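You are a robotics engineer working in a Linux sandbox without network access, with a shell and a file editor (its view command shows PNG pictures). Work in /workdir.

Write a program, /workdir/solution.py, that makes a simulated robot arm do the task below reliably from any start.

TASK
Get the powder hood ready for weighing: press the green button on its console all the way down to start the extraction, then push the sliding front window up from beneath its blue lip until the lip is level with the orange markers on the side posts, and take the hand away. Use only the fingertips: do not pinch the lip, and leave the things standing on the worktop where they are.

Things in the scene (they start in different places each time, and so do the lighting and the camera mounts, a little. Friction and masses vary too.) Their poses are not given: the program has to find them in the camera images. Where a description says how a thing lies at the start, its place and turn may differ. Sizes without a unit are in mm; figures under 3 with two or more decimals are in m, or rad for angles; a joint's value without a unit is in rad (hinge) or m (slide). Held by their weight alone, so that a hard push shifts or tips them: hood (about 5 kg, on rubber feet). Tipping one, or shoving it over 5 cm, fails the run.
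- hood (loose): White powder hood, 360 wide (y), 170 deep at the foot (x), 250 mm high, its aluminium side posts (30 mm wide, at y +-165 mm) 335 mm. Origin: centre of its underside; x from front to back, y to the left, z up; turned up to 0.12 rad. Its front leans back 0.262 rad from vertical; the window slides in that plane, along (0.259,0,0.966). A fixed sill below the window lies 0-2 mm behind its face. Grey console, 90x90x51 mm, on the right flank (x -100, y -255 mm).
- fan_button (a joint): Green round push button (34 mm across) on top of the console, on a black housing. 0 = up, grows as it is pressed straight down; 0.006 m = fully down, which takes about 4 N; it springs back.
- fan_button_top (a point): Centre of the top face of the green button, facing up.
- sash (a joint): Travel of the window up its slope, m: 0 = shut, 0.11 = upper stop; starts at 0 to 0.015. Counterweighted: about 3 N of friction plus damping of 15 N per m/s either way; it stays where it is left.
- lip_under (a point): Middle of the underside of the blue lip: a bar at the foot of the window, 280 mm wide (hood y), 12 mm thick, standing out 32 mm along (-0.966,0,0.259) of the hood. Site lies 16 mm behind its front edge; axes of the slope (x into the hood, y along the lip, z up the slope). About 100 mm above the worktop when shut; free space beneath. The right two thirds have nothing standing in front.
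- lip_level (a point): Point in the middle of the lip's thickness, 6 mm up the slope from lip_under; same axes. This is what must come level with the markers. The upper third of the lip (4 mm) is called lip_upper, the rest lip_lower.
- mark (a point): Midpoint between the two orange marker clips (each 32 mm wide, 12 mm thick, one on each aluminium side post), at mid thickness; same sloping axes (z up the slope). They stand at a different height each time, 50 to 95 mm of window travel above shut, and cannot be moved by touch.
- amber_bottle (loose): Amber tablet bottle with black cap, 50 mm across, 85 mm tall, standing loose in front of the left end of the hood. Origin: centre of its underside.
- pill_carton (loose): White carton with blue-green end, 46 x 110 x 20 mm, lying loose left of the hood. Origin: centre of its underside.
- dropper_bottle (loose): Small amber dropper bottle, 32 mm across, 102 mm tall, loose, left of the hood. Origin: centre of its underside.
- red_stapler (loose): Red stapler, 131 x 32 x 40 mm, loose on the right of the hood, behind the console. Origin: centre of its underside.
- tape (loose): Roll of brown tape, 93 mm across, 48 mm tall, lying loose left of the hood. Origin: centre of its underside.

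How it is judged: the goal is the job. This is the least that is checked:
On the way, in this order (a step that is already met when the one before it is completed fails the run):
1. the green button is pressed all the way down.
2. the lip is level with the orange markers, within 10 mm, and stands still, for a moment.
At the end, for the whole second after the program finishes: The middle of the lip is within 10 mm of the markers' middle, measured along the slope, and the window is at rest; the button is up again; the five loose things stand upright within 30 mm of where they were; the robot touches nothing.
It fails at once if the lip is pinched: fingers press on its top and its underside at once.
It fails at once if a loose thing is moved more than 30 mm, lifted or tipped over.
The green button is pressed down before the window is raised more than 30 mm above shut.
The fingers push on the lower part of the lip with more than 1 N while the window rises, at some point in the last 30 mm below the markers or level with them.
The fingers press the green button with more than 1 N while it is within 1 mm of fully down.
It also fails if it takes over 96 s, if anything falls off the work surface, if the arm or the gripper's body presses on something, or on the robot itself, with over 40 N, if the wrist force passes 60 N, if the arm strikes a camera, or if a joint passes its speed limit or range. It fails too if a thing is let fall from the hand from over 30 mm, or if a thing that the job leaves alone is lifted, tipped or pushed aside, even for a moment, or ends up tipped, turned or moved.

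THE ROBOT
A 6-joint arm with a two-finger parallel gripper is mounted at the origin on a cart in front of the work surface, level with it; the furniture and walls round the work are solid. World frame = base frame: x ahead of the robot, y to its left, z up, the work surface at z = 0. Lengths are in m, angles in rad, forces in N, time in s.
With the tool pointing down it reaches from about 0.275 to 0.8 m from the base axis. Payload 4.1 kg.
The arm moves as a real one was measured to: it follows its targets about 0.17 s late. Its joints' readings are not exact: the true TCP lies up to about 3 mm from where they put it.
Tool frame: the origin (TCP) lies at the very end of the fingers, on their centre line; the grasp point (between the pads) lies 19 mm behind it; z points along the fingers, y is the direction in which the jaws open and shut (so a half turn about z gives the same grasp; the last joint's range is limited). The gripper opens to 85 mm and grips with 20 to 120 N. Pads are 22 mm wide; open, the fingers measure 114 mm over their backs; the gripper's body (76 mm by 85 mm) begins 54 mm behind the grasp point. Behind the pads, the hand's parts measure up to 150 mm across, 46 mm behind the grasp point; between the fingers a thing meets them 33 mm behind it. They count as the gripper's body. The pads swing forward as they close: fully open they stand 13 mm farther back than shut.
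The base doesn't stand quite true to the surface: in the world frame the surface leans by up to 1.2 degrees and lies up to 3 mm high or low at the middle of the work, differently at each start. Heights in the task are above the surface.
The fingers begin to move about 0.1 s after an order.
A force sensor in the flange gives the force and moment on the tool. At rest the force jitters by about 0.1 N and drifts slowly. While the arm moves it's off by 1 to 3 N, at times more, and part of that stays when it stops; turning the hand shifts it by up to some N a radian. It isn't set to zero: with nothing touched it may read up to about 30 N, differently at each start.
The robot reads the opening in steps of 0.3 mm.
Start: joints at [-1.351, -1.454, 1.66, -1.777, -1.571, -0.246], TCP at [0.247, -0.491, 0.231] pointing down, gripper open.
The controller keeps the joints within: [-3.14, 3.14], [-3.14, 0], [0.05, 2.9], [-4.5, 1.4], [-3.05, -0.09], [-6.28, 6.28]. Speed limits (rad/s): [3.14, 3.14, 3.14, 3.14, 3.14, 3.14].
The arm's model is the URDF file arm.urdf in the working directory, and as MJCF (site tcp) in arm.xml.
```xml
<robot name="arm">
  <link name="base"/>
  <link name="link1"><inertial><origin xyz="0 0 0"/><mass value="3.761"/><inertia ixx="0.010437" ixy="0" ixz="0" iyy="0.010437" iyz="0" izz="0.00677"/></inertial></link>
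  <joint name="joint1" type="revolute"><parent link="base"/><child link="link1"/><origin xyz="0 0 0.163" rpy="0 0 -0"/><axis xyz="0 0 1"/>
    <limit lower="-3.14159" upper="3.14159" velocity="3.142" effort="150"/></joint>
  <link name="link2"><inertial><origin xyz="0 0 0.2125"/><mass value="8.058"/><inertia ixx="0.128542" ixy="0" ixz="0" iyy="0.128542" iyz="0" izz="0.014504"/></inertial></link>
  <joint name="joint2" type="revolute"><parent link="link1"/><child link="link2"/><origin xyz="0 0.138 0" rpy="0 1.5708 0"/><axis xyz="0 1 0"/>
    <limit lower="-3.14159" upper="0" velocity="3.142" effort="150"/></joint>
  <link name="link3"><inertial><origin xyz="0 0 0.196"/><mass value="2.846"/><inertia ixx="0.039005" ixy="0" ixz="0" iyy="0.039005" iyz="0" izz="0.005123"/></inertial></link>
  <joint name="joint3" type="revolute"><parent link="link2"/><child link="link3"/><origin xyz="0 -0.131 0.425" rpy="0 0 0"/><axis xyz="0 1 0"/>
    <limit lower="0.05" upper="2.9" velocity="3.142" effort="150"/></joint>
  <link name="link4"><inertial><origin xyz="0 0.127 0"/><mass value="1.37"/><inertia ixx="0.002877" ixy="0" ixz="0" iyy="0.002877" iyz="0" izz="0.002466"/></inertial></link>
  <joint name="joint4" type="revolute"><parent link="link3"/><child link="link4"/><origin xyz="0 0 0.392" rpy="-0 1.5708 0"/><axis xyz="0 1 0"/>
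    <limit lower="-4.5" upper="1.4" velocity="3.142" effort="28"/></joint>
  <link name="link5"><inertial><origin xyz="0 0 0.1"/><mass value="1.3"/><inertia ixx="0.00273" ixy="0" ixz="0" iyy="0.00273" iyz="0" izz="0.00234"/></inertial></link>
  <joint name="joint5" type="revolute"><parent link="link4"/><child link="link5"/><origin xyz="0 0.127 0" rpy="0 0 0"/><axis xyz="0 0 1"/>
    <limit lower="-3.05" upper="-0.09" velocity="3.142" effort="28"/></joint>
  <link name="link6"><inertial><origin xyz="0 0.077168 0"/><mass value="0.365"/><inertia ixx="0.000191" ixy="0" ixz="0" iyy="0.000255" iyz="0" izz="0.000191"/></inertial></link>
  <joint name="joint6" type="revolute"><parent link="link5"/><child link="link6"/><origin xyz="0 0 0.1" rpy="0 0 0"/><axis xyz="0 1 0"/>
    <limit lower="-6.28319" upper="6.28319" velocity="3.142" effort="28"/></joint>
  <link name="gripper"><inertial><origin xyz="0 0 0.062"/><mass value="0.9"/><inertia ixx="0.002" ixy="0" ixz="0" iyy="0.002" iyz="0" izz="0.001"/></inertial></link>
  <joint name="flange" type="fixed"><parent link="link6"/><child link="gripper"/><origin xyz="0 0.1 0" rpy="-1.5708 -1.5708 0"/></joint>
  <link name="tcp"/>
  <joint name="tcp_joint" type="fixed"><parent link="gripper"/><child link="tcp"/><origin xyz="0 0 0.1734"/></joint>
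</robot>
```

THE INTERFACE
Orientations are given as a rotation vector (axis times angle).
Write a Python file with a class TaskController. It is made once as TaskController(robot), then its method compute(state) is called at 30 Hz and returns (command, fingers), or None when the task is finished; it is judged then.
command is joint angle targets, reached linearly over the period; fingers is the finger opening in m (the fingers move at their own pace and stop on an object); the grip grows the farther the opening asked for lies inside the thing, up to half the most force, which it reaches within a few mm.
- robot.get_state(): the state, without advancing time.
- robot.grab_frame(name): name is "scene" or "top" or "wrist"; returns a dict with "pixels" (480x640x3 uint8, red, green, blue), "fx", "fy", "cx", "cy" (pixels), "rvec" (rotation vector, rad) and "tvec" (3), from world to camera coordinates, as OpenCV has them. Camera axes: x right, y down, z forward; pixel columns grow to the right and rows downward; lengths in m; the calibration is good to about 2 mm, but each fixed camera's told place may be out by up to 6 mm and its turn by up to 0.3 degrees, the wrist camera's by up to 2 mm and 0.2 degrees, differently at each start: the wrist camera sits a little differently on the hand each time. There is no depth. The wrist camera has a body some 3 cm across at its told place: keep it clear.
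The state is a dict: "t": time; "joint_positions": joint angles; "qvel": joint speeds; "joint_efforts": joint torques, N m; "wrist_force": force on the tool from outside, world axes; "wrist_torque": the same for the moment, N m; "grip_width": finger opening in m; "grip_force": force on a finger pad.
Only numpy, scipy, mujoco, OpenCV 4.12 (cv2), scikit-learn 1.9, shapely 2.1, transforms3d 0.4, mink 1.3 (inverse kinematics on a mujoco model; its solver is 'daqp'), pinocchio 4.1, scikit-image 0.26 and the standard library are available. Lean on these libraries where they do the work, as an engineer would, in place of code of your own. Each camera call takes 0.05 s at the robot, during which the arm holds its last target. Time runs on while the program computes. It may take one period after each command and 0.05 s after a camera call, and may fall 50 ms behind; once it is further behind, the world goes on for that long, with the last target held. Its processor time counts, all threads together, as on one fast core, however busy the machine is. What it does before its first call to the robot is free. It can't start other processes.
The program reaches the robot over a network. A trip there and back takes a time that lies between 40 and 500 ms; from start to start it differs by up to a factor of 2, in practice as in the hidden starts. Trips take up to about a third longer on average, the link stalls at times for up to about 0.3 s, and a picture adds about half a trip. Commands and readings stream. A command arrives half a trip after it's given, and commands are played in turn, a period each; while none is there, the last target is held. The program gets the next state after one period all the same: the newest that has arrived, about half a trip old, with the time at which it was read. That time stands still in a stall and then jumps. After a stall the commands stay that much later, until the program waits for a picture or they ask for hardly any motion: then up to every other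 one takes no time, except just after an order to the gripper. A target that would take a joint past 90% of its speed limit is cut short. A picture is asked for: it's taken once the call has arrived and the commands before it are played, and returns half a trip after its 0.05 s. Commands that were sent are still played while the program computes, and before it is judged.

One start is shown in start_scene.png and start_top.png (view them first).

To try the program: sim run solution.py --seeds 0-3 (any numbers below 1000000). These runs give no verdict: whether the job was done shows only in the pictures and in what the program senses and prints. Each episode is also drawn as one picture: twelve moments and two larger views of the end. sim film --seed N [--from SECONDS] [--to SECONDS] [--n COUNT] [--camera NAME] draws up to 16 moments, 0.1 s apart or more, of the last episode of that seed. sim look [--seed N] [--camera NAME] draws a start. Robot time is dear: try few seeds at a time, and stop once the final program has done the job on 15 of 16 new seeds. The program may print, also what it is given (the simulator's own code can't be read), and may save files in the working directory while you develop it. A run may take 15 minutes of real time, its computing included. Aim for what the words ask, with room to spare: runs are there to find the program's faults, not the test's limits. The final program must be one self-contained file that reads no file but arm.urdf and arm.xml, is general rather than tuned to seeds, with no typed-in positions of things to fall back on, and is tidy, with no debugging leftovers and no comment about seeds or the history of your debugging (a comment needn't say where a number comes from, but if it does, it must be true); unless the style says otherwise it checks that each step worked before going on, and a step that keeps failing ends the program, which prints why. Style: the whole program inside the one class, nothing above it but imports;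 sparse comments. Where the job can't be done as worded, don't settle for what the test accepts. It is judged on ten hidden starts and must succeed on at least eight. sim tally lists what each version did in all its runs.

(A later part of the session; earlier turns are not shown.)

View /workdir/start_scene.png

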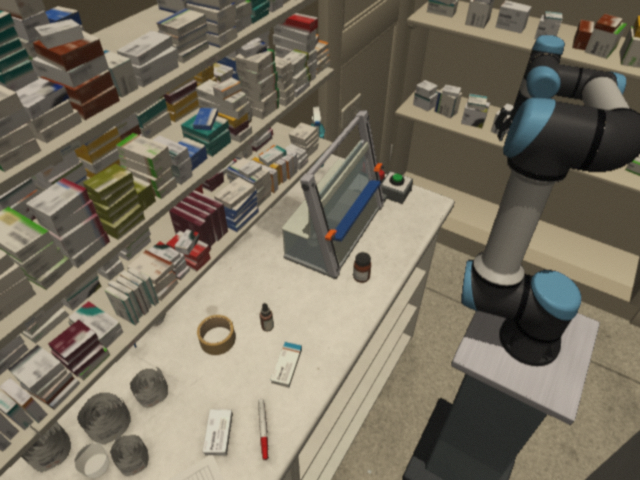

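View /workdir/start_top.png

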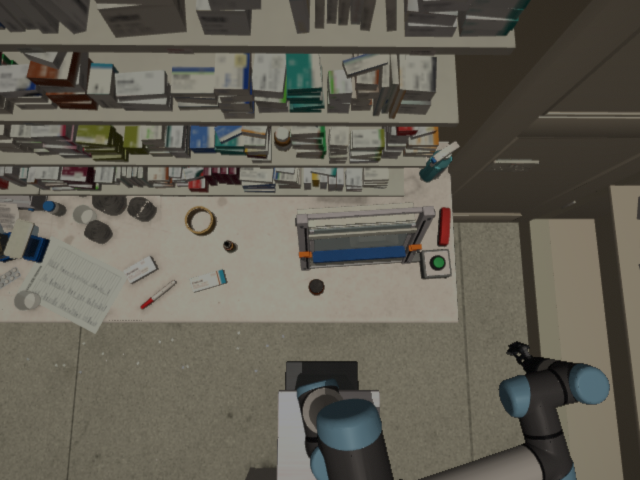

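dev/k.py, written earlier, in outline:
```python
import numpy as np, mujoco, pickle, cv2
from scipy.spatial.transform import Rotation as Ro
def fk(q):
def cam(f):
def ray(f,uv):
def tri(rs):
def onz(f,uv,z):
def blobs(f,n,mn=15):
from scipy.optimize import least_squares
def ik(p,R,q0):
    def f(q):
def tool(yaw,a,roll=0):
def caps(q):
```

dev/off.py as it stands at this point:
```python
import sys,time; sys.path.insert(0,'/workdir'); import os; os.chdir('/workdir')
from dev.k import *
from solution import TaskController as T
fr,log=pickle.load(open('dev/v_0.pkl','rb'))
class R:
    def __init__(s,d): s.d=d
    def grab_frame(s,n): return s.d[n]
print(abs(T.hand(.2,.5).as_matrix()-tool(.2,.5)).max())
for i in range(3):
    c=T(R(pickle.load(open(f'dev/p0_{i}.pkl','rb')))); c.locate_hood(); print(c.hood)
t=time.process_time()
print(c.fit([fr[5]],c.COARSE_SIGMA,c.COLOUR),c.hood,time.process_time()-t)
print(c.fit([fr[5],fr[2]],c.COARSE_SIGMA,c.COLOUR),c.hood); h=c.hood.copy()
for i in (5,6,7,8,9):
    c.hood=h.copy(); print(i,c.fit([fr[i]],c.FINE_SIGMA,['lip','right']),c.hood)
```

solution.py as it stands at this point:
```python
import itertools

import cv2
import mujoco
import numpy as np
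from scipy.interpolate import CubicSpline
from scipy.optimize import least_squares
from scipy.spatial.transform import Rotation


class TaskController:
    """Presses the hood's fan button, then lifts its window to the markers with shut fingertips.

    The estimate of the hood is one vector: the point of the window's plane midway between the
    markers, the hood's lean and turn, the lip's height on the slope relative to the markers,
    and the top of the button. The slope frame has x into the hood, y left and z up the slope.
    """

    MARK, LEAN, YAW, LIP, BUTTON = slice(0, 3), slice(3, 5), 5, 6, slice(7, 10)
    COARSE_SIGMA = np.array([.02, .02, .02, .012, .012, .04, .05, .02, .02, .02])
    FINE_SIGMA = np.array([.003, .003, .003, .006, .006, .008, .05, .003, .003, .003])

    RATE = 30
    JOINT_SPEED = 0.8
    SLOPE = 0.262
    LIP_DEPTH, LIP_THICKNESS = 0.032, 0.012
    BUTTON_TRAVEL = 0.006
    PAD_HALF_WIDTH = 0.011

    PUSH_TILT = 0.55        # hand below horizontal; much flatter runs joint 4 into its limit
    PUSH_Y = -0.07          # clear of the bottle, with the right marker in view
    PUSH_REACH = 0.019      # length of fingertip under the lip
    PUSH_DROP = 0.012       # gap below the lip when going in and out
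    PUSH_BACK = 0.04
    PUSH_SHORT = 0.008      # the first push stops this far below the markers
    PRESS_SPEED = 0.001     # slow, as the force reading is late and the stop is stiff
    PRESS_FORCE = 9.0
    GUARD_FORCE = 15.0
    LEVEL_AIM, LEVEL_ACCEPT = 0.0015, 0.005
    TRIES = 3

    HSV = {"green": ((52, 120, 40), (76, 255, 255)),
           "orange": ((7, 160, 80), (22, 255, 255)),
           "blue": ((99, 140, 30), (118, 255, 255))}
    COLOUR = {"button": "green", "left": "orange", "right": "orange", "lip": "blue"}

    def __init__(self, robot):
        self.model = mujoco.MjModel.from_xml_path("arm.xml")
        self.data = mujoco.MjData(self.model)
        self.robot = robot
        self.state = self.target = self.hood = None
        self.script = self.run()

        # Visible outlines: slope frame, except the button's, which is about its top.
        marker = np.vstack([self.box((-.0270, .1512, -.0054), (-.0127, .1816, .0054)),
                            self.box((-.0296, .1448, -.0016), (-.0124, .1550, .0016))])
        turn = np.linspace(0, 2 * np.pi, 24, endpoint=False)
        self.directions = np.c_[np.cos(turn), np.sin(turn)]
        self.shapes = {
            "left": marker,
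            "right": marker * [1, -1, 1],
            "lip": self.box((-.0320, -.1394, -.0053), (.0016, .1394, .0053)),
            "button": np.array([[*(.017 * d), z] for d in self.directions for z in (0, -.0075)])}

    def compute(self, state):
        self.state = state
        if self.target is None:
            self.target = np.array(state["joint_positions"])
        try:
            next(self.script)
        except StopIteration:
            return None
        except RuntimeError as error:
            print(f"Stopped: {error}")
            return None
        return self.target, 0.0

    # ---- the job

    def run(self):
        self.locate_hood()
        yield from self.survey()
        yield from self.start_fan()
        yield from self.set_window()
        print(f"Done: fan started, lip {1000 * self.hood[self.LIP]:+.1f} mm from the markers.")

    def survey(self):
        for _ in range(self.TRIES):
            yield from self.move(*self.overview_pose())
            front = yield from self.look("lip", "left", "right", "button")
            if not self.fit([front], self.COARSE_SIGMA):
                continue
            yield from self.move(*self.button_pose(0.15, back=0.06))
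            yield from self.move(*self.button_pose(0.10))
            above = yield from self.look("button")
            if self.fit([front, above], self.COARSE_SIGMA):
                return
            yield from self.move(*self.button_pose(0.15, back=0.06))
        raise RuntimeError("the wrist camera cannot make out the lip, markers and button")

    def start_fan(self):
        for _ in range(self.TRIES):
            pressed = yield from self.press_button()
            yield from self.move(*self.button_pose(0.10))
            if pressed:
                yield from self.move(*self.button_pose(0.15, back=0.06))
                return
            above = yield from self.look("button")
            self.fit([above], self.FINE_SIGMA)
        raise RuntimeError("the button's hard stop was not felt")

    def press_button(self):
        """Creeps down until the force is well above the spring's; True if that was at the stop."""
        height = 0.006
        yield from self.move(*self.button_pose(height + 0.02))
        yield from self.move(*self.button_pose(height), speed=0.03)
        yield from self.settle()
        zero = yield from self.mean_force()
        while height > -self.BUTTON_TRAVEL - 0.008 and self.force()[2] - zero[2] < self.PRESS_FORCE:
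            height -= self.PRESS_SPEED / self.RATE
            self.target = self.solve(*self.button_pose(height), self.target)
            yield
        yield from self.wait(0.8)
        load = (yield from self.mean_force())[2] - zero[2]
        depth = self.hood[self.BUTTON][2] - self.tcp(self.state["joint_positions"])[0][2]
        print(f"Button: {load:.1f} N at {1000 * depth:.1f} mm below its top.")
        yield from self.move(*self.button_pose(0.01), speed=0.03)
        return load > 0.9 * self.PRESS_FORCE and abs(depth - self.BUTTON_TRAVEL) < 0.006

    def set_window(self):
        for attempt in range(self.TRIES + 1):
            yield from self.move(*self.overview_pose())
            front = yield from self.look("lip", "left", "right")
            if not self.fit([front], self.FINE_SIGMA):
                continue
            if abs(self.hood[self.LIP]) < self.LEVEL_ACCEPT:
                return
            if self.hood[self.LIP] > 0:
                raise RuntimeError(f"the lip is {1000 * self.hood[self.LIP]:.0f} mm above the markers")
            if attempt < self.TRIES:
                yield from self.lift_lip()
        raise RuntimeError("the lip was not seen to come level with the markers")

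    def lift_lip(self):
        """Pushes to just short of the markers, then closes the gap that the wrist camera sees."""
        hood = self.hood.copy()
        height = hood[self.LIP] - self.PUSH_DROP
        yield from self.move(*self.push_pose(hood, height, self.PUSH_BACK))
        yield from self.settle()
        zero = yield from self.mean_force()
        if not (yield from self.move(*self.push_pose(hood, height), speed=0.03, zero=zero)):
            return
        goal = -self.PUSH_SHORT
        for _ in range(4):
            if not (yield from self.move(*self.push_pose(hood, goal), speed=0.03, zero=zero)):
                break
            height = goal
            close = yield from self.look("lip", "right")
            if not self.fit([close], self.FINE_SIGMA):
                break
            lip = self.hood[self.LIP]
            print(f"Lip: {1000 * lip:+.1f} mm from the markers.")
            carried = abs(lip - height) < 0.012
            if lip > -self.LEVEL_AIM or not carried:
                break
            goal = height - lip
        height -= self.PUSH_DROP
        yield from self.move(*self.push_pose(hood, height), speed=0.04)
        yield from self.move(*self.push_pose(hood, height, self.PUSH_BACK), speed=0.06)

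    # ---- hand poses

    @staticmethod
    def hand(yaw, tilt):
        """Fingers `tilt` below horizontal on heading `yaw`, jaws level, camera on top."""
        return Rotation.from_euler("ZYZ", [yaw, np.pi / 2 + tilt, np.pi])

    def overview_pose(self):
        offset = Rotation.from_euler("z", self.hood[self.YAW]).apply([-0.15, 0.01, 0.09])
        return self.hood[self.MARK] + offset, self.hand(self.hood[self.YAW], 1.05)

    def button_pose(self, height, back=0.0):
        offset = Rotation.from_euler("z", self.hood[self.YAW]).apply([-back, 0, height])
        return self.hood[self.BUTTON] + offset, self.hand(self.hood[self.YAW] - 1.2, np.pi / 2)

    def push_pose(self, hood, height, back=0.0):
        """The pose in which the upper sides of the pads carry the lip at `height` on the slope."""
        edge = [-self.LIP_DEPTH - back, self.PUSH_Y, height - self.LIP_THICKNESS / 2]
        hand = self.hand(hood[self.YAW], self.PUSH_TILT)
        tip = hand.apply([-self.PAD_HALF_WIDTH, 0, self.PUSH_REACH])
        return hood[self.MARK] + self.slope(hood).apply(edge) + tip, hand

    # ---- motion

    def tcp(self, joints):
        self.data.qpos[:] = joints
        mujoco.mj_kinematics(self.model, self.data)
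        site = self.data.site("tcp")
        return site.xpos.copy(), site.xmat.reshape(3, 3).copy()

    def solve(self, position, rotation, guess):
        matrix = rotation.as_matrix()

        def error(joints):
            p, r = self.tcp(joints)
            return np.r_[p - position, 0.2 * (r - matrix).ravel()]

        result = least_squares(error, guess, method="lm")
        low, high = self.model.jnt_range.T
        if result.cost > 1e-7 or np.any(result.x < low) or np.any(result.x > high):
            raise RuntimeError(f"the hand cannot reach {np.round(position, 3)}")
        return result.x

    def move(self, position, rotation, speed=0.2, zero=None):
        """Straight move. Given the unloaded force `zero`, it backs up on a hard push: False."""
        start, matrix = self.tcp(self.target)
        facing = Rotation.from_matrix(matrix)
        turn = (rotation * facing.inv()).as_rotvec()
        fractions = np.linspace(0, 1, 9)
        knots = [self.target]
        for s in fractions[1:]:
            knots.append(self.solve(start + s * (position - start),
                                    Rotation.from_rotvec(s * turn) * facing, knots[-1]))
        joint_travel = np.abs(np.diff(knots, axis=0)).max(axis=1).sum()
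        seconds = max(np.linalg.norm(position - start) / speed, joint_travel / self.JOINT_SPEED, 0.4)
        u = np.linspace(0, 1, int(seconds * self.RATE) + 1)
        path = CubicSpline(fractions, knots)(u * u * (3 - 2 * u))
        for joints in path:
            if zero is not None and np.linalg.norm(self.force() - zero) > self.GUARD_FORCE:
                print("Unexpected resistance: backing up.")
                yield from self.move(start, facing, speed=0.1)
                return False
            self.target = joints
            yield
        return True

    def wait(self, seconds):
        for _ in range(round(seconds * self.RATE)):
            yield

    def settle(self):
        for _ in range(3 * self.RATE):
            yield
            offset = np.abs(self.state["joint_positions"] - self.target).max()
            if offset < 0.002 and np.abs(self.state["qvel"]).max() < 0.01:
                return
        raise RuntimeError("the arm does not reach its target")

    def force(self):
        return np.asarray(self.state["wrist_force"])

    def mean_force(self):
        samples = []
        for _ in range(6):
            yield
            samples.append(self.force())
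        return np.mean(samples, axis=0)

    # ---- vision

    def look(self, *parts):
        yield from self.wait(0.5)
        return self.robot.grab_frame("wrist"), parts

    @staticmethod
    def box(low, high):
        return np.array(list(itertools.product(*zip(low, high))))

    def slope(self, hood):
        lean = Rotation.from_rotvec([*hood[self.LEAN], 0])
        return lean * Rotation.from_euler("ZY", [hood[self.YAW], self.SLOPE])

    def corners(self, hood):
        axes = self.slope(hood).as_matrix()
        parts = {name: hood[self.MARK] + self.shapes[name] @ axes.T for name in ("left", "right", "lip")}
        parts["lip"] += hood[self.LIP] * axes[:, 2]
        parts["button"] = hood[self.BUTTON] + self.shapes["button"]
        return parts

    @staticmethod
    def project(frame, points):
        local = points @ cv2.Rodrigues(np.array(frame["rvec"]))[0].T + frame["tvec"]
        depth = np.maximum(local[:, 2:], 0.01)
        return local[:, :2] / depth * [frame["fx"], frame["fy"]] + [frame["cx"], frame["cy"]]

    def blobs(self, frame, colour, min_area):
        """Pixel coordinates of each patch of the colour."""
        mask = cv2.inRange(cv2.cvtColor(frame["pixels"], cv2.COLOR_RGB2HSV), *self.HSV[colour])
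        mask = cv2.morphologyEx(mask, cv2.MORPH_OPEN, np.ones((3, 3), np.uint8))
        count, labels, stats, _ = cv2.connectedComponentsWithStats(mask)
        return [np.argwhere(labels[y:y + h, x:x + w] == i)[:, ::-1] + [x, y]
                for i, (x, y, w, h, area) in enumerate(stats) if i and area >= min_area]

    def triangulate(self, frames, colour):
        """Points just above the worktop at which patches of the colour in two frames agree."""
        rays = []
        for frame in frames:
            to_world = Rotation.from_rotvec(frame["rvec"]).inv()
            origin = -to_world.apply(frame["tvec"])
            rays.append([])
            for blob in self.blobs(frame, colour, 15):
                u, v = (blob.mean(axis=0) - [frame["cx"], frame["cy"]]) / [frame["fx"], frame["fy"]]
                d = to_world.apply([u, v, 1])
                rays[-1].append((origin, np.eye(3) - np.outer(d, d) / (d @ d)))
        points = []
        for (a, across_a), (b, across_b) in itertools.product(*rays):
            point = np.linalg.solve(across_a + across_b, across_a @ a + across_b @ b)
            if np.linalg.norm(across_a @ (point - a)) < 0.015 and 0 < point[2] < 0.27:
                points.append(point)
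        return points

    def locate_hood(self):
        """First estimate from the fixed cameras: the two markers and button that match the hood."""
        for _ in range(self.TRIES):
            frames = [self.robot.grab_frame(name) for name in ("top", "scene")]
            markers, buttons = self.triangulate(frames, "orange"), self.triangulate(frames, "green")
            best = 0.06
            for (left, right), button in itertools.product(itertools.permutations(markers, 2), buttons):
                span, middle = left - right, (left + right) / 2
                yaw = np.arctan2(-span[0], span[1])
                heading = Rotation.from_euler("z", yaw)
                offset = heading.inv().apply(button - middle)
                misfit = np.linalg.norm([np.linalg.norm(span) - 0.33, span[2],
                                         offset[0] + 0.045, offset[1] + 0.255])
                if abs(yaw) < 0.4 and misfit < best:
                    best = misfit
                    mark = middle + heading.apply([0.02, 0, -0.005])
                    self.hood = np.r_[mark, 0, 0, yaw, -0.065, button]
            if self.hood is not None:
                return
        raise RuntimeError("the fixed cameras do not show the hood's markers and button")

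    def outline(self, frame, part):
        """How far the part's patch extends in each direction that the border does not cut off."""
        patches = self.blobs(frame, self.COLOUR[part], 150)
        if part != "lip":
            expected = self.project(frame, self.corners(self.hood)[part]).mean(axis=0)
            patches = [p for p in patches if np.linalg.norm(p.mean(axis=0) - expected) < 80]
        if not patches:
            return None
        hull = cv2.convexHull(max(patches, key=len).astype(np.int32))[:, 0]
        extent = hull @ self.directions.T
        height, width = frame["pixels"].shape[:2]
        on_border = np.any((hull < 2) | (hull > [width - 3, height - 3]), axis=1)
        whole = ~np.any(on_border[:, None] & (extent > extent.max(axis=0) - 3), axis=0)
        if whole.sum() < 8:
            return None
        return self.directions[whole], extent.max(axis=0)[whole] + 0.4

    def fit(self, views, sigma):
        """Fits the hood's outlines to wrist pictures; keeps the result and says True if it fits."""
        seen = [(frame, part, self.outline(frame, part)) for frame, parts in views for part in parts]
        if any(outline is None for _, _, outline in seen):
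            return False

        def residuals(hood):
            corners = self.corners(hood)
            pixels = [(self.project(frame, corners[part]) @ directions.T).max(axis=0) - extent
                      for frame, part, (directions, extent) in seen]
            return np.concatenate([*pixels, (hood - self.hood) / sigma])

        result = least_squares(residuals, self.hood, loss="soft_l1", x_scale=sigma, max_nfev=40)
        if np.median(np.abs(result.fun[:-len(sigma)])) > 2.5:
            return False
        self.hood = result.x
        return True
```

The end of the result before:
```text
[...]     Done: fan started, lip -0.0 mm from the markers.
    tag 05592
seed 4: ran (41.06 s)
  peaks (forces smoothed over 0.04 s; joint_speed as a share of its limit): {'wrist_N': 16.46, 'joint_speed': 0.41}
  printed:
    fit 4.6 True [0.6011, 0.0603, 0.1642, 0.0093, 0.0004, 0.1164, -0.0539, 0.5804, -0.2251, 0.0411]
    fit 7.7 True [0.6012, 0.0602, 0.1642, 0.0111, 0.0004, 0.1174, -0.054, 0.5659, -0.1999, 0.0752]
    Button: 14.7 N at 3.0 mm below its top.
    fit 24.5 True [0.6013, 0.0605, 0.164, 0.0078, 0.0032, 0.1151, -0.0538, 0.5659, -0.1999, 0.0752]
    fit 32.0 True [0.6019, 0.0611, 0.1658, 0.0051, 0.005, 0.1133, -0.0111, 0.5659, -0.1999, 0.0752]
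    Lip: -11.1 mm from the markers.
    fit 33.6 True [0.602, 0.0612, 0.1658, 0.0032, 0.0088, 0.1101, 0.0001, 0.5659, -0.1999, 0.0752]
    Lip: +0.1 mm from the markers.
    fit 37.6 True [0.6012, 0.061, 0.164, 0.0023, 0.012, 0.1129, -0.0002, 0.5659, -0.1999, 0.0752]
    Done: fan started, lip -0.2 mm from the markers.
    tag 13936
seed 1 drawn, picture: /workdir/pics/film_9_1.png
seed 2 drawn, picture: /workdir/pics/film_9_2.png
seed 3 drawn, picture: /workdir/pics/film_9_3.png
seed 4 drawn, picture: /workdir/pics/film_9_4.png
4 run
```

```bash
cd /workdir/dev; cat > masks.py <<'E'
import sys; sys.path.insert(0,'/workdir')
from k import *
from solution import TaskController as T
rows=[]
for tag in sys.argv[1:]:
    fr,log,fits=pickle.load(open(f'logs/{tag}.pkl','rb')); I=[]
    for f in fr[2:5]:
        im=f['pixels'].copy(); h=cv2.cvtColor(im,cv2.COLOR_RGB2HSV)
        for c in T.HSV:
            cs,_=cv2.findContours(cv2.inRange(h,*T.HSV[c]),cv2.RETR_LIST,cv2.CHAIN_APPROX_NONE); cv2.drawContours(im,cs,-1,(255,0,255),1)
        I.append(im)
    rows.append(np.hstack(I))
cv2.imwrite('z.png',np.vstack(rows)[:,:,::-1])
E
python masks.py 01760 13936 05592
```

View /workdir/dev/z.png

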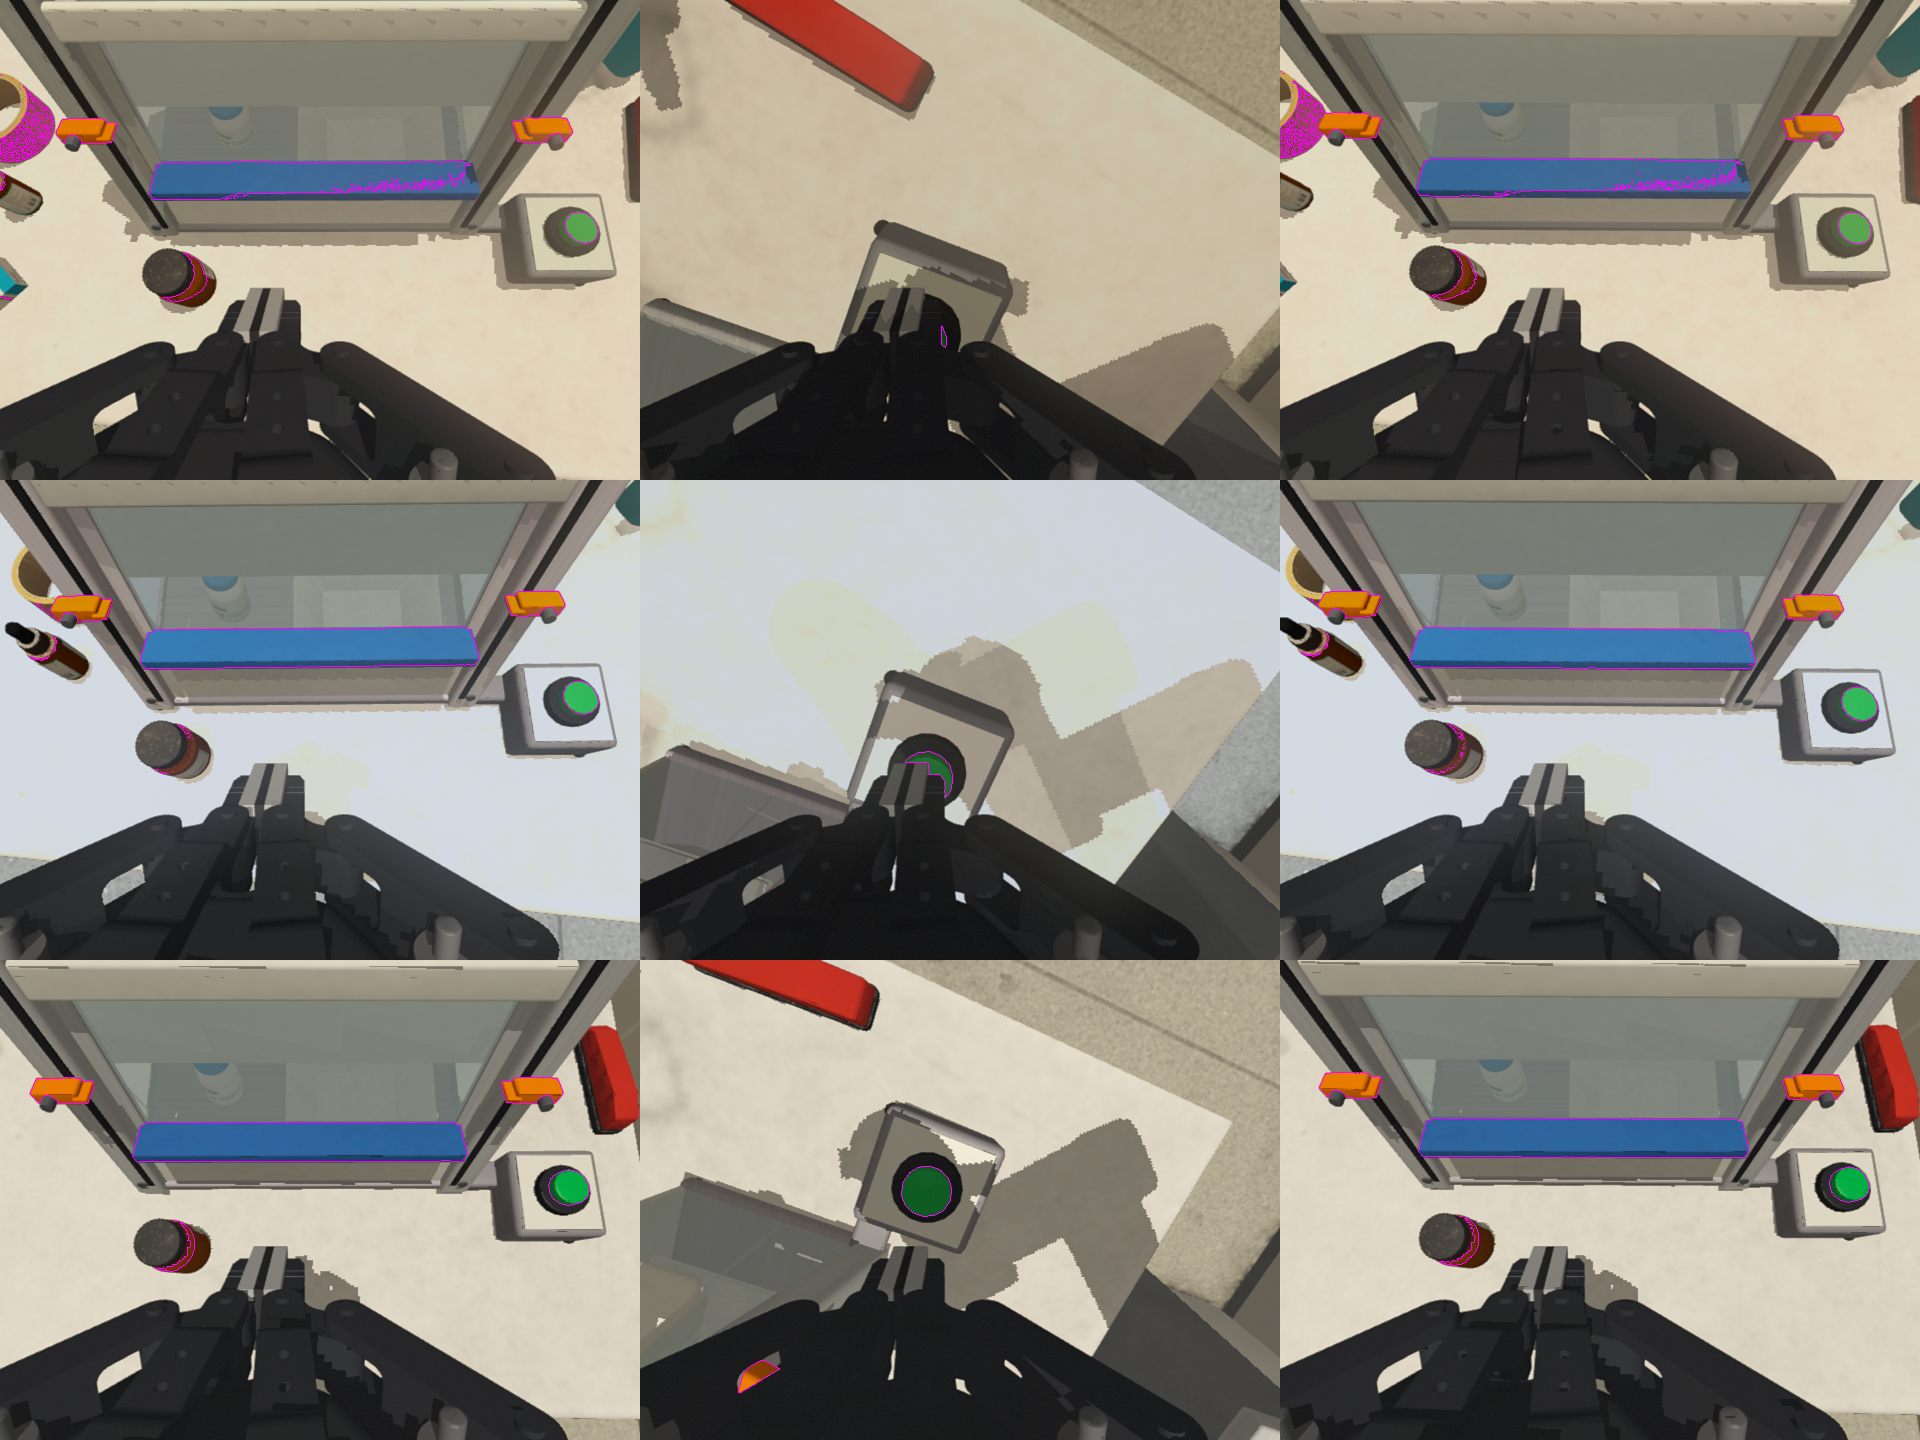

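```bash
cd /workdir/dev; python - <<'E'
from k import *
def show(tag,i,pts):
    fr,_,_=pickle.load(open(f'logs/{tag}.pkl','rb')); im=fr[i]['pixels']; h=cv2.cvtColor(im,cv2.COLOR_RGB2HSV)
    for n,(u,v) in pts.items(): print(tag,n,im[v,u],h[v,u],int(im[v,u].max())-int(im[v,u].min()))
show('01760',2,dict(lipL=(200,175),lipR=(440,185),front=(440,196),shadow=(472,175),cap=(225,110),btop=(580,226),bside=(563,235),house=(552,235),mL=(80,125),mLf=(88,138),mR=(545,125),mRf=(538,138),tape=(40,130),tape2=(30,150),rim=(22,100),bottle=(195,285),teal=(625,40),glass=(300,130)))
show('13936',2,dict(lip=(300,165),front=(300,183),cap=(220,100),btop=(580,216),bside=(564,225),mL=(80,122),mLf=(85,136),mRf=(530,133),tape=(40,128),rim=(17,100),table=(400,330),glass=(200,135)))
fr,_,_=pickle.load(open('logs/13936.pkl','rb'))
for tag in ('00461','05592','06167','13936'):
    fr,_,fits=pickle.load(open(f'logs/{tag}.pkl','rb')); h=fits[1][2]
    S=Ro.from_rotvec([h[3],h[4],0])*Ro.from_euler('ZY',[h[5],.262]); print(tag,S.inv().apply(h[7:]-h[:3]))
E
```

```text
01760 lipL [ 55 103 151] [105 162 151] 96
01760 lipR [ 68 106 149] [106 139 149] 81
01760 front [60 75 96] [107  96  96] 36
01760 shadow [56 70 93] [109 101  93] 37
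01760 cap [ 85 107 114] [ 97  65 114] 29
01760 btop [ 89 165  80] [ 57 131 165] 85
01760 bside [83 97 63] [42 89 97] 34
01760 house [86 79 65] [20 62 86] 21
01760 mL [228 122   0] [ 16 255 228] 228
01760 mLf [154  73   0] [ 14 255 154] 154
01760 mR [224 125   0] [ 17 255 224] 224
01760 mRf [156  88  39] [ 13 191 156] 117
01760 tape [115  90  43] [ 20 160 115] 72
01760 tape2 [100  76  37] [ 19 161 100] 63
01760 rim [176 142  81] [ 19 138 176] 95
01760 bottle [112  49   0] [ 13 255 112] 112
01760 teal [53 87 81] [ 85 100  87] 34
01760 glass [135 133 120] [ 26  28 135] 15
13936 lip [ 56 123 177] [103 174 177] 121
13936 front [ 43  78 114] [105 159 114] 71
13936 cap [ 89 121 136] [100  88 136] 47
13936 btop [ 48 186  92] [ 70 189 186] 138
13936 bside [50 88 63] [ 70 110  88] 38
13936 mL [216 139   0] [ 19 255 216] 216
13936 mLf [159  75   0] [ 14 255 159] 159
13936 mRf [161  85  33] [ 12 203 161] 128
13936 tape [94 76 51] [ 17 117  94] 43
13936 rim [216 190 127] [ 21 105 216] 89
13936 table [211 217 223] [105  14 223] 12
13936 glass [130 135 131] [ 66   9 135] 5
00461 [-0.0353 -0.2528 -0.1219]
05592 [-0.0358 -0.2541 -0.1096]
06167 [-0.0375 -0.2529 -0.1305]
13936 [-0.041  -0.2551 -0.1002]
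```

```bash
cd /workdir; python - <<'E'
s=open('solution.py').read()
def rep(a,b):
    global s
    assert s.count(a)==1,a
    s=s.replace(a,b)
def between(a,b,new):
    global s
    i=s.index(a); j=s.index(b,i); s=s[:i]+new+s[j:]
between("    The estimate of","    RATE = 30",'''    The estimate of the hood is one vector: the point of the window's plane midway between the
    markers, the hood's lean and turn, and the heights of the lip and of the button's top in the
    slope frame. That frame has its origin at that point, x into the hood, y left, z up the slope.
    """

    MARK, LEAN, YAW, LIP, BUTTON = slice(0, 3), slice(3, 5), 5, 6, 7
    COARSE_SIGMA = np.array([.02, .02, .02, .012, .012, .04, .05, .03])
    FINE_SIGMA = np.array([.003, .003, .003, .012, .012, .008, .05, .003])

''')
rep("    BUTTON_TRAVEL = 0.006\n","    BUTTON_XY = (-0.036, -0.254)    # slope frame\n    BUTTON_TRAVEL = 0.006\n")
between("    HSV = {","    COLOUR =",'''    # Low saturations allow for glare; orange is narrowed to keep the brown tape out.
    HSV = {"green": [((40, 80, 35), (78, 255, 255))],
           "orange": [((7, 140, 80), (15, 255, 255)), ((7, 185, 80), (24, 255, 255))],
           "blue": [((99, 70, 40), (120, 255, 255))]}
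''')
rep("depth = self.hood[self.BUTTON][2] -","depth = self.button_top(self.hood)[2] -")
rep("return self.hood[self.BUTTON] + offset","return self.button_top(self.hood) + offset")
rep('parts["button"] = hood[self.BUTTON] +','parts["button"] = self.button_top(hood) +')
rep("    def corners(self","""    def button_top(self, hood):
        return hood[self.MARK] + self.slope(hood).apply([*self.BUTTON_XY, hood[self.BUTTON]])

    def corners(self""")
rep('''        mask = cv2.inRange(cv2.cvtColor(frame["pixels"], cv2.COLOR_RGB2HSV), *self.HSV[colour])
''','''        hsv = cv2.cvtColor(frame["pixels"], cv2.COLOR_RGB2HSV)
        mask = np.max([cv2.inRange(hsv, low, high) for low, high in self.HSV[colour]], axis=0)
''')
rep("-0.065, button]","-0.065, offset[2]]")
between("        def residuals(","        self.hood = result.x",'''        prior = self.hood.copy()
        prior[self.LEAN] = 0

        def misfits(hood):
            corners = self.corners(hood)
            return [(self.project(frame, corners[part]) @ directions.T).max(axis=0) - extent
                    for frame, part, (directions, extent) in seen]

        def residuals(hood):
            pixels = np.concatenate(misfits(hood))
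            softened = 0.5 * pixels / (1 + pixels ** 2) ** 0.25
            return np.r_[softened, (hood - prior) / sigma]

        result = least_squares(residuals, prior, x_scale=sigma, max_nfev=40)
        if max(np.median(np.abs(pixels)) for pixels in misfits(result.x)) > 4:
            return False
''')
rep("    def fit(self, views, sigma):","    def fit(self, views, sigma):")
s=s.replace("for _, _, outline in seen):\n            return False\n\n        prior","for _, _, outline in seen):\n            return False\n        prior")
open('solution.py','w').write(s)
E
cat > dev/off.py <<'E'
import sys,time,os,glob; sys.path.insert(0,'/workdir'); os.chdir('/workdir')
from dev.k import *
from solution import TaskController as T
class R:
    def __init__(s,d): s.d=d
    def grab_frame(s,n): return s.d[n]
def med(c,views):
    co=c.corners(c.hood); o=[]
    for f,ps in views:
        for p in ps:
            ol=c.outline(f,p)
            o.append(round(float(np.median(abs((c.project(f,co[p])@ol[0].T).max(0)-ol[1]))),1) if ol else None)
    return o
haze=float(sys.argv[1]) if len(sys.argv)>1 else 0
for fn in sorted(glob.glob('dev/logs/*.pkl')):
    fr,log,fits=pickle.load(open(fn,'rb')); print(fn)
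    for f in fr[2:]: f['pixels']=(f['pixels']*(1-haze)+haze*np.array([255,240,215])).astype('u1')
    c=T(R(dict(top=fr[0],scene=fr[1]))); c.locate_hood(); print('  coarse',c.hood)
    A=(fr[2],['lip','left','right','button']); B=(fr[3],['button'])
    V=[([A],c.COARSE_SIGMA),([A,B],c.COARSE_SIGMA)]
    W=[f for f in fr[4:] if f['name']=='wrist']
    if 'T'in str(fits[1][1]): V+=[([(f,['lip','left','right'] if i in(0,len(W)-1) else ['lip','right'])],c.FINE_SIGMA) for i,f in enumerate(W)]
    for v,sg in V: print('  ',c.fit(v,sg),c.hood,c.button_top(c.hood),med(c,v))
E
python dev/off.py; python dev/off.py .12 | cut -c1-200
```

```text
dev/logs/00461.pkl
  coarse [ 0.5997  0.0416  0.1655  0.      0.     -0.0967 -0.065  -0.1312]
   True [ 0.5907  0.0408  0.1806  0.0124 -0.0033 -0.0994 -0.0735 -0.1234] [ 0.4995 -0.204   0.0674] [0.5, 0.2, 0.2, 0.3]
   True [ 0.5908  0.0411  0.1806  0.0109 -0.0072 -0.1003 -0.0738 -0.1224] [ 0.5    -0.2037  0.0684] [0.5, 0.3, 0.3, 0.6, 1.3]
   True [ 0.5909  0.0412  0.1805  0.0069  0.0007 -0.1025 -0.0732 -0.1224] [ 0.4987 -0.2039  0.07  ] [0.3, 0.2, 0.2]
   True [ 0.592   0.041   0.1789  0.0048  0.0008 -0.1001 -0.0112 -0.1224] [ 0.5004 -0.2045  0.069 ] [0.5, 0.4]
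   True [ 0.5923  0.0407  0.1782  0.0045 -0.0002 -0.0989  0.0004 -0.1224] [ 0.5011 -0.205   0.0682] [0.4, 0.2]
   True [ 0.5908  0.0411  0.1805  0.0075 -0.0001 -0.102   0.0004 -0.1224] [ 0.4988 -0.204   0.0698] [0.3, 0.3, 0.3]
dev/logs/01760.pkl
  coarse [ 0.6347  0.0456  0.1729  0.      0.      0.108  -0.065  -0.1115]
   True [ 0.6343  0.0374  0.1683 -0.0047  0.0088  0.1072 -0.0647 -0.1099] [ 0.5978 -0.2224  0.0729] [0.5, 0.3, 0.3, 0.2]
   False [ 0.6343  0.0374  0.1683 -0.0047  0.0088  0.1072 -0.0647 -0.1099] [ 0.5978 -0.2224  0.0729] [0.5, 0.3, 0.3, 0.2, None]
dev/logs/05592.pkl
  coarse [ 0.6424 -0.0344  0.1656  0.      0.      0.0168 -0.065  -0.1111]
   True [ 0.6374 -0.0318  0.1679  0.009  -0.0085  0.0237 -0.0669 -0.1091] [ 0.5813 -0.2863  0.0691] [0.2, 0.2, 0.2, 0.5]
   True [ 0.6374 -0.032   0.1679  0.0107 -0.0092  0.0247 -0.067  -0.1086] [ 0.5817 -0.2864  0.069 ] [0.2, 0.2, 0.2, 0.4, 0.4]
   True [ 0.6374 -0.0315  0.1678  0.0056 -0.0055  0.0216 -0.0666 -0.1086] [ 0.5805 -0.2863  0.0704] [0.5, 0.3, 0.3]
   True [ 0.6369 -0.0316  0.1678  0.      0.0008  0.0213 -0.0093 -0.1086] [ 0.5793 -0.2868  0.0723] [0.3, 0.2]
   True [ 0.6369 -0.0317  0.1679  0.0013 -0.0009  0.0219  0.0002 -0.1086] [ 0.5797 -0.2869  0.0719] [0.4, 0.4]
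   True [ 0.6371 -0.0316  0.168   0.005  -0.002   0.0206  0.0001 -0.1086] [ 0.5797 -0.2863  0.071 ] [0.4, 0.3, 0.4]
dev/logs/06167.pkl
  coarse [ 0.6376 -0.0553  0.186   0.      0.     -0.122  -0.065  -0.1371]
   True [ 0.6353 -0.0519  0.1912  0.0086 -0.0007 -0.1154 -0.0788 -0.1323] [ 0.5376 -0.2952  0.0706] [0.3, 0.2, 0.3, 0.4]
   True [ 0.6355 -0.0514  0.1912  0.0066 -0.0034 -0.1174 -0.079  -0.1312] [ 0.5378 -0.2948  0.0719] [0.4, 0.4, 0.6, 0.5, 0.6]
   True [ 0.6353 -0.0517  0.1912  0.0069  0.0012 -0.1166 -0.0786 -0.1312] [ 0.5373 -0.2951  0.0722] [0.3, 0.2, 0.5]
   True [ 0.6356 -0.0527  0.1902  0.0038  0.0013 -0.1145 -0.011  -0.1312] [ 0.5381 -0.2967  0.072 ] [0.4, 0.2]
   True [ 0.6357 -0.0529  0.19    0.0033  0.0009 -0.1141  0.     -0.1312] [ 0.5383 -0.297   0.0718] [0.6, 0.3]
   True [ 0.635  -0.052   0.1913  0.0088 -0.0003 -0.1156  0.0001 -0.1312] [ 0.5374 -0.2953  0.0718] [0.4, 0.3, 0.2]
dev/logs/13936.pkl
  coarse [ 0.5975  0.0652  0.1702  0.      0.      0.0988 -0.065  -0.0986]
   True [ 0.6008  0.0615  0.164  -0.0064  0.0073  0.1069 -0.0529 -0.1024] [ 0.5663 -0.1982  0.0763] [0.4, 0.4, 0.3, 0.3]
   True [ 0.6007  0.0613  0.164  -0.0065  0.0103  0.1072 -0.0527 -0.1033] [ 0.5658 -0.1984  0.0755] [0.4, 0.4, 0.4, 0.4, 0.7]
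   True [ 0.6011  0.0611  0.1641 -0.0007  0.0075  0.1101 -0.0531 -0.1033] [ 0.5671 -0.1982  0.074 ] [0.4, 0.3, 0.3]
   True [ 0.6023  0.061   0.1656  0.0037  0.0028  0.1098 -0.0109 -0.1033] [ 0.5687 -0.1978  0.0742] [0.6, 0.3]
   True [ 0.6021  0.061   0.1653  0.0017  0.0018  0.1102  0.     -0.1033] [ 0.5687 -0.198   0.0744] [0.6, 0.3]
   True [ 0.6012  0.061   0.1643  0.0014  0.0017  0.1116  0.0002 -0.1033] [ 0.5681 -0.1981  0.0735] [0.3, 0.3, 0.3]
dev/logs/00461.pkl
  coarse [ 0.5997  0.0416  0.1655  0.      0.     -0.0967 -0.065  -0.1312]
   True [ 0.5907  0.0408  0.1806  0.0117 -0.004  -0.0996 -0.0736 -0.1232] [ 0.4996 -0.204   0.0677] [0.5, 0.3, 0.3, 0.2]
   True [ 0.5908  0.0412  0.1806  0.0099 -0.0072 -0.1008 -0.0739 -0.1224] [ 0.4999 -0.2037  0.0686] [0.5, 0.3, 0.4, 0.4, 1.4]
   True [ 0.5908  0.0412  0.1804  0.0075 -0.0025 -0.1018 -0.0738 -0.1224] [ 0.4991 -0.2039  0.0694] [0.5, 0.2, 0.4]
   True [ 0.5922  0.041   0.1789  0.0049  0.0002 -0.1003 -0.0112 -0.1224] [ 0.5006 -0.2045  0.0688] [0.5, 0.3]
   True [ 0.5924  0.0407  0.1781  0.0043  0.0005 -0.0996  0.0004 -0.1224] [ 0.5009 -0.205   0.0682] [0.6, 0.2]
   True [ 0.5908  0.041   0.1803  0.009   0.0004 -0.1013  0.0004 -0.1224] [ 0.499  -0.204   0.0692] [0.4, 0.3, 0.2]
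dev/logs/01760.pkl
  coarse [ 0.6347  0.0456  0.1729  0.      0.      0.108  -0.065  -0.1115]
   True [ 0.6345  0.0373  0.1681 -0.005   0.0077  0.1071 -0.0648 -0.1094] [ 0.5981 -0.2224  0.0733] [0.4, 0.2, 0.3, 0.9]
   False [ 0.6345  0.0373  0.1681 -0.005   0.0077  0.1071 -0.0648 -0.1094] [ 0.5981 -0.2224  0.0733] [0.4, 0.2, 0.3, 0.9, None]
dev/logs/05592.pkl
  coarse [ 0.6424 -0.0344  0.1656  0.      0.      0.0168 -0.065  -0.1111]
   True [ 0.6374 -0.0317  0.1679  0.0086 -0.0101  0.023  -0.0672 -0.109 ] [ 0.5813 -0.2863  0.0691] [0.4, 0.3, 0.3, 0.3]
   True [ 0.6375 -0.0319  0.1679  0.0106 -0.0109  0.0242 -0.0673 -0.1087] [ 0.5818 -0.2863  0.0689] [0.3, 0.3, 0.3, 0.3, 0.3]
   True [ 0.6374 -0.0315  0.1678  0.0061 -0.0068  0.0216 -0.0669 -0.1087] [ 0.5806 -0.2862  0.0702] [0.6, 0.3, 0.4]
   True [ 0.6368 -0.0315  0.1678 -0.0005  0.0004  0.0212 -0.0093 -0.1087] [ 0.5793 -0.2868  0.0723] [0.2, 0.3]
   True [ 0.637  -0.0317  0.1678  0.0011 -0.0009  0.0219  0.0002 -0.1087] [ 0.5797 -0.2869  0.0719] [0.3, 0.5]
   True [ 0.637  -0.0315  0.1679  0.0042 -0.0011  0.0211  0.0004 -0.1087] [ 0.5796 -0.2864  0.0712] [0.3, 0.3, 0.3]
dev/logs/06167.pkl
  coarse [ 0.6376 -0.0553  0.186   0.      0.     -0.122  -0.065  -0.1371]
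   True [ 0.6353 -0.0518  0.1912  0.0071 -0.002  -0.1156 -0.0789 -0.1325] [ 0.5376 -0.2953  0.0707] [0.4, 0.2, 0.5, 0.2]
   True [ 0.6355 -0.0512  0.1912  0.0044 -0.0048 -0.1182 -0.0791 -0.1315] [ 0.5377 -0.2948  0.0719] [0.4, 0.3, 0.8, 0.3, 0.9]
   True [ 0.6354 -0.0516  0.1911  0.0062  0.0006 -0.1164 -0.0788 -0.1315] [ 0.5374 -0.2951  0.072 ] [0.6, 0.2, 0.7]
   True [ 0.6358 -0.0528  0.1902  0.0044  0.0014 -0.1153 -0.0109 -0.1315] [ 0.538  -0.2967  0.0716] [0.5, 0.3]
   True [ 0.6358 -0.0529  0.1899  0.0035  0.0017 -0.1149  0.0001 -0.1315] [ 0.5381 -0.2969  0.0715] [0.5, 0.4]
   True [ 0.6351 -0.0519  0.1913  0.0081  0.0004 -0.1165  0.     -0.1315] [ 0.5372 -0.2952  0.0716] [0.4, 0.3, 0.4]
dev/logs/13936.pkl
  coarse [ 0.5975  0.0652  0.1702  0.      0.      0.0988 -0.065  -0.0986]
   True [ 0.601   0.0614  0.1639 -0.0054  0.0078  0.1074 -0.0531 -0.1019] [ 0.5667 -0.1982  0.0765] [0.3, 0.3, 0.9, 0.9]
   True [ 0.601   0.0613  0.1641 -0.007   0.0108  0.1072 -0.0531 -0.1036] [ 0.566  -0.1985  0.0755] [0.6, 0.4, 0.9, 0.8, 1.4]
   True [ 0.601   0.0612  0.1642 -0.0008  0.0041  0.1106 -0.0535 -0.1036] [ 0.5675 -0.1981  0.0738] [0.5, 0.3, 0.3]
   True [ 0.6023  0.0608  0.1647  0.0001  0.0023  0.1122 -0.011  -0.1036] [ 0.5693 -0.1985  0.074 ] [0.6, 0.3]
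   True [ 0.6022  0.061   0.1648 -0.0003  0.0021  0.1108  0.0002 -0.1036] [ 0.5689 -0.1983  0.0742] [0.5, 0.3]
   True [ 0.6012  0.0611  0.1641  0.001   0.0017  0.1118  0.     -0.1036] [ 0.5682 -0.1981  0.0731] [0.3, 0.3, 0.4]
```

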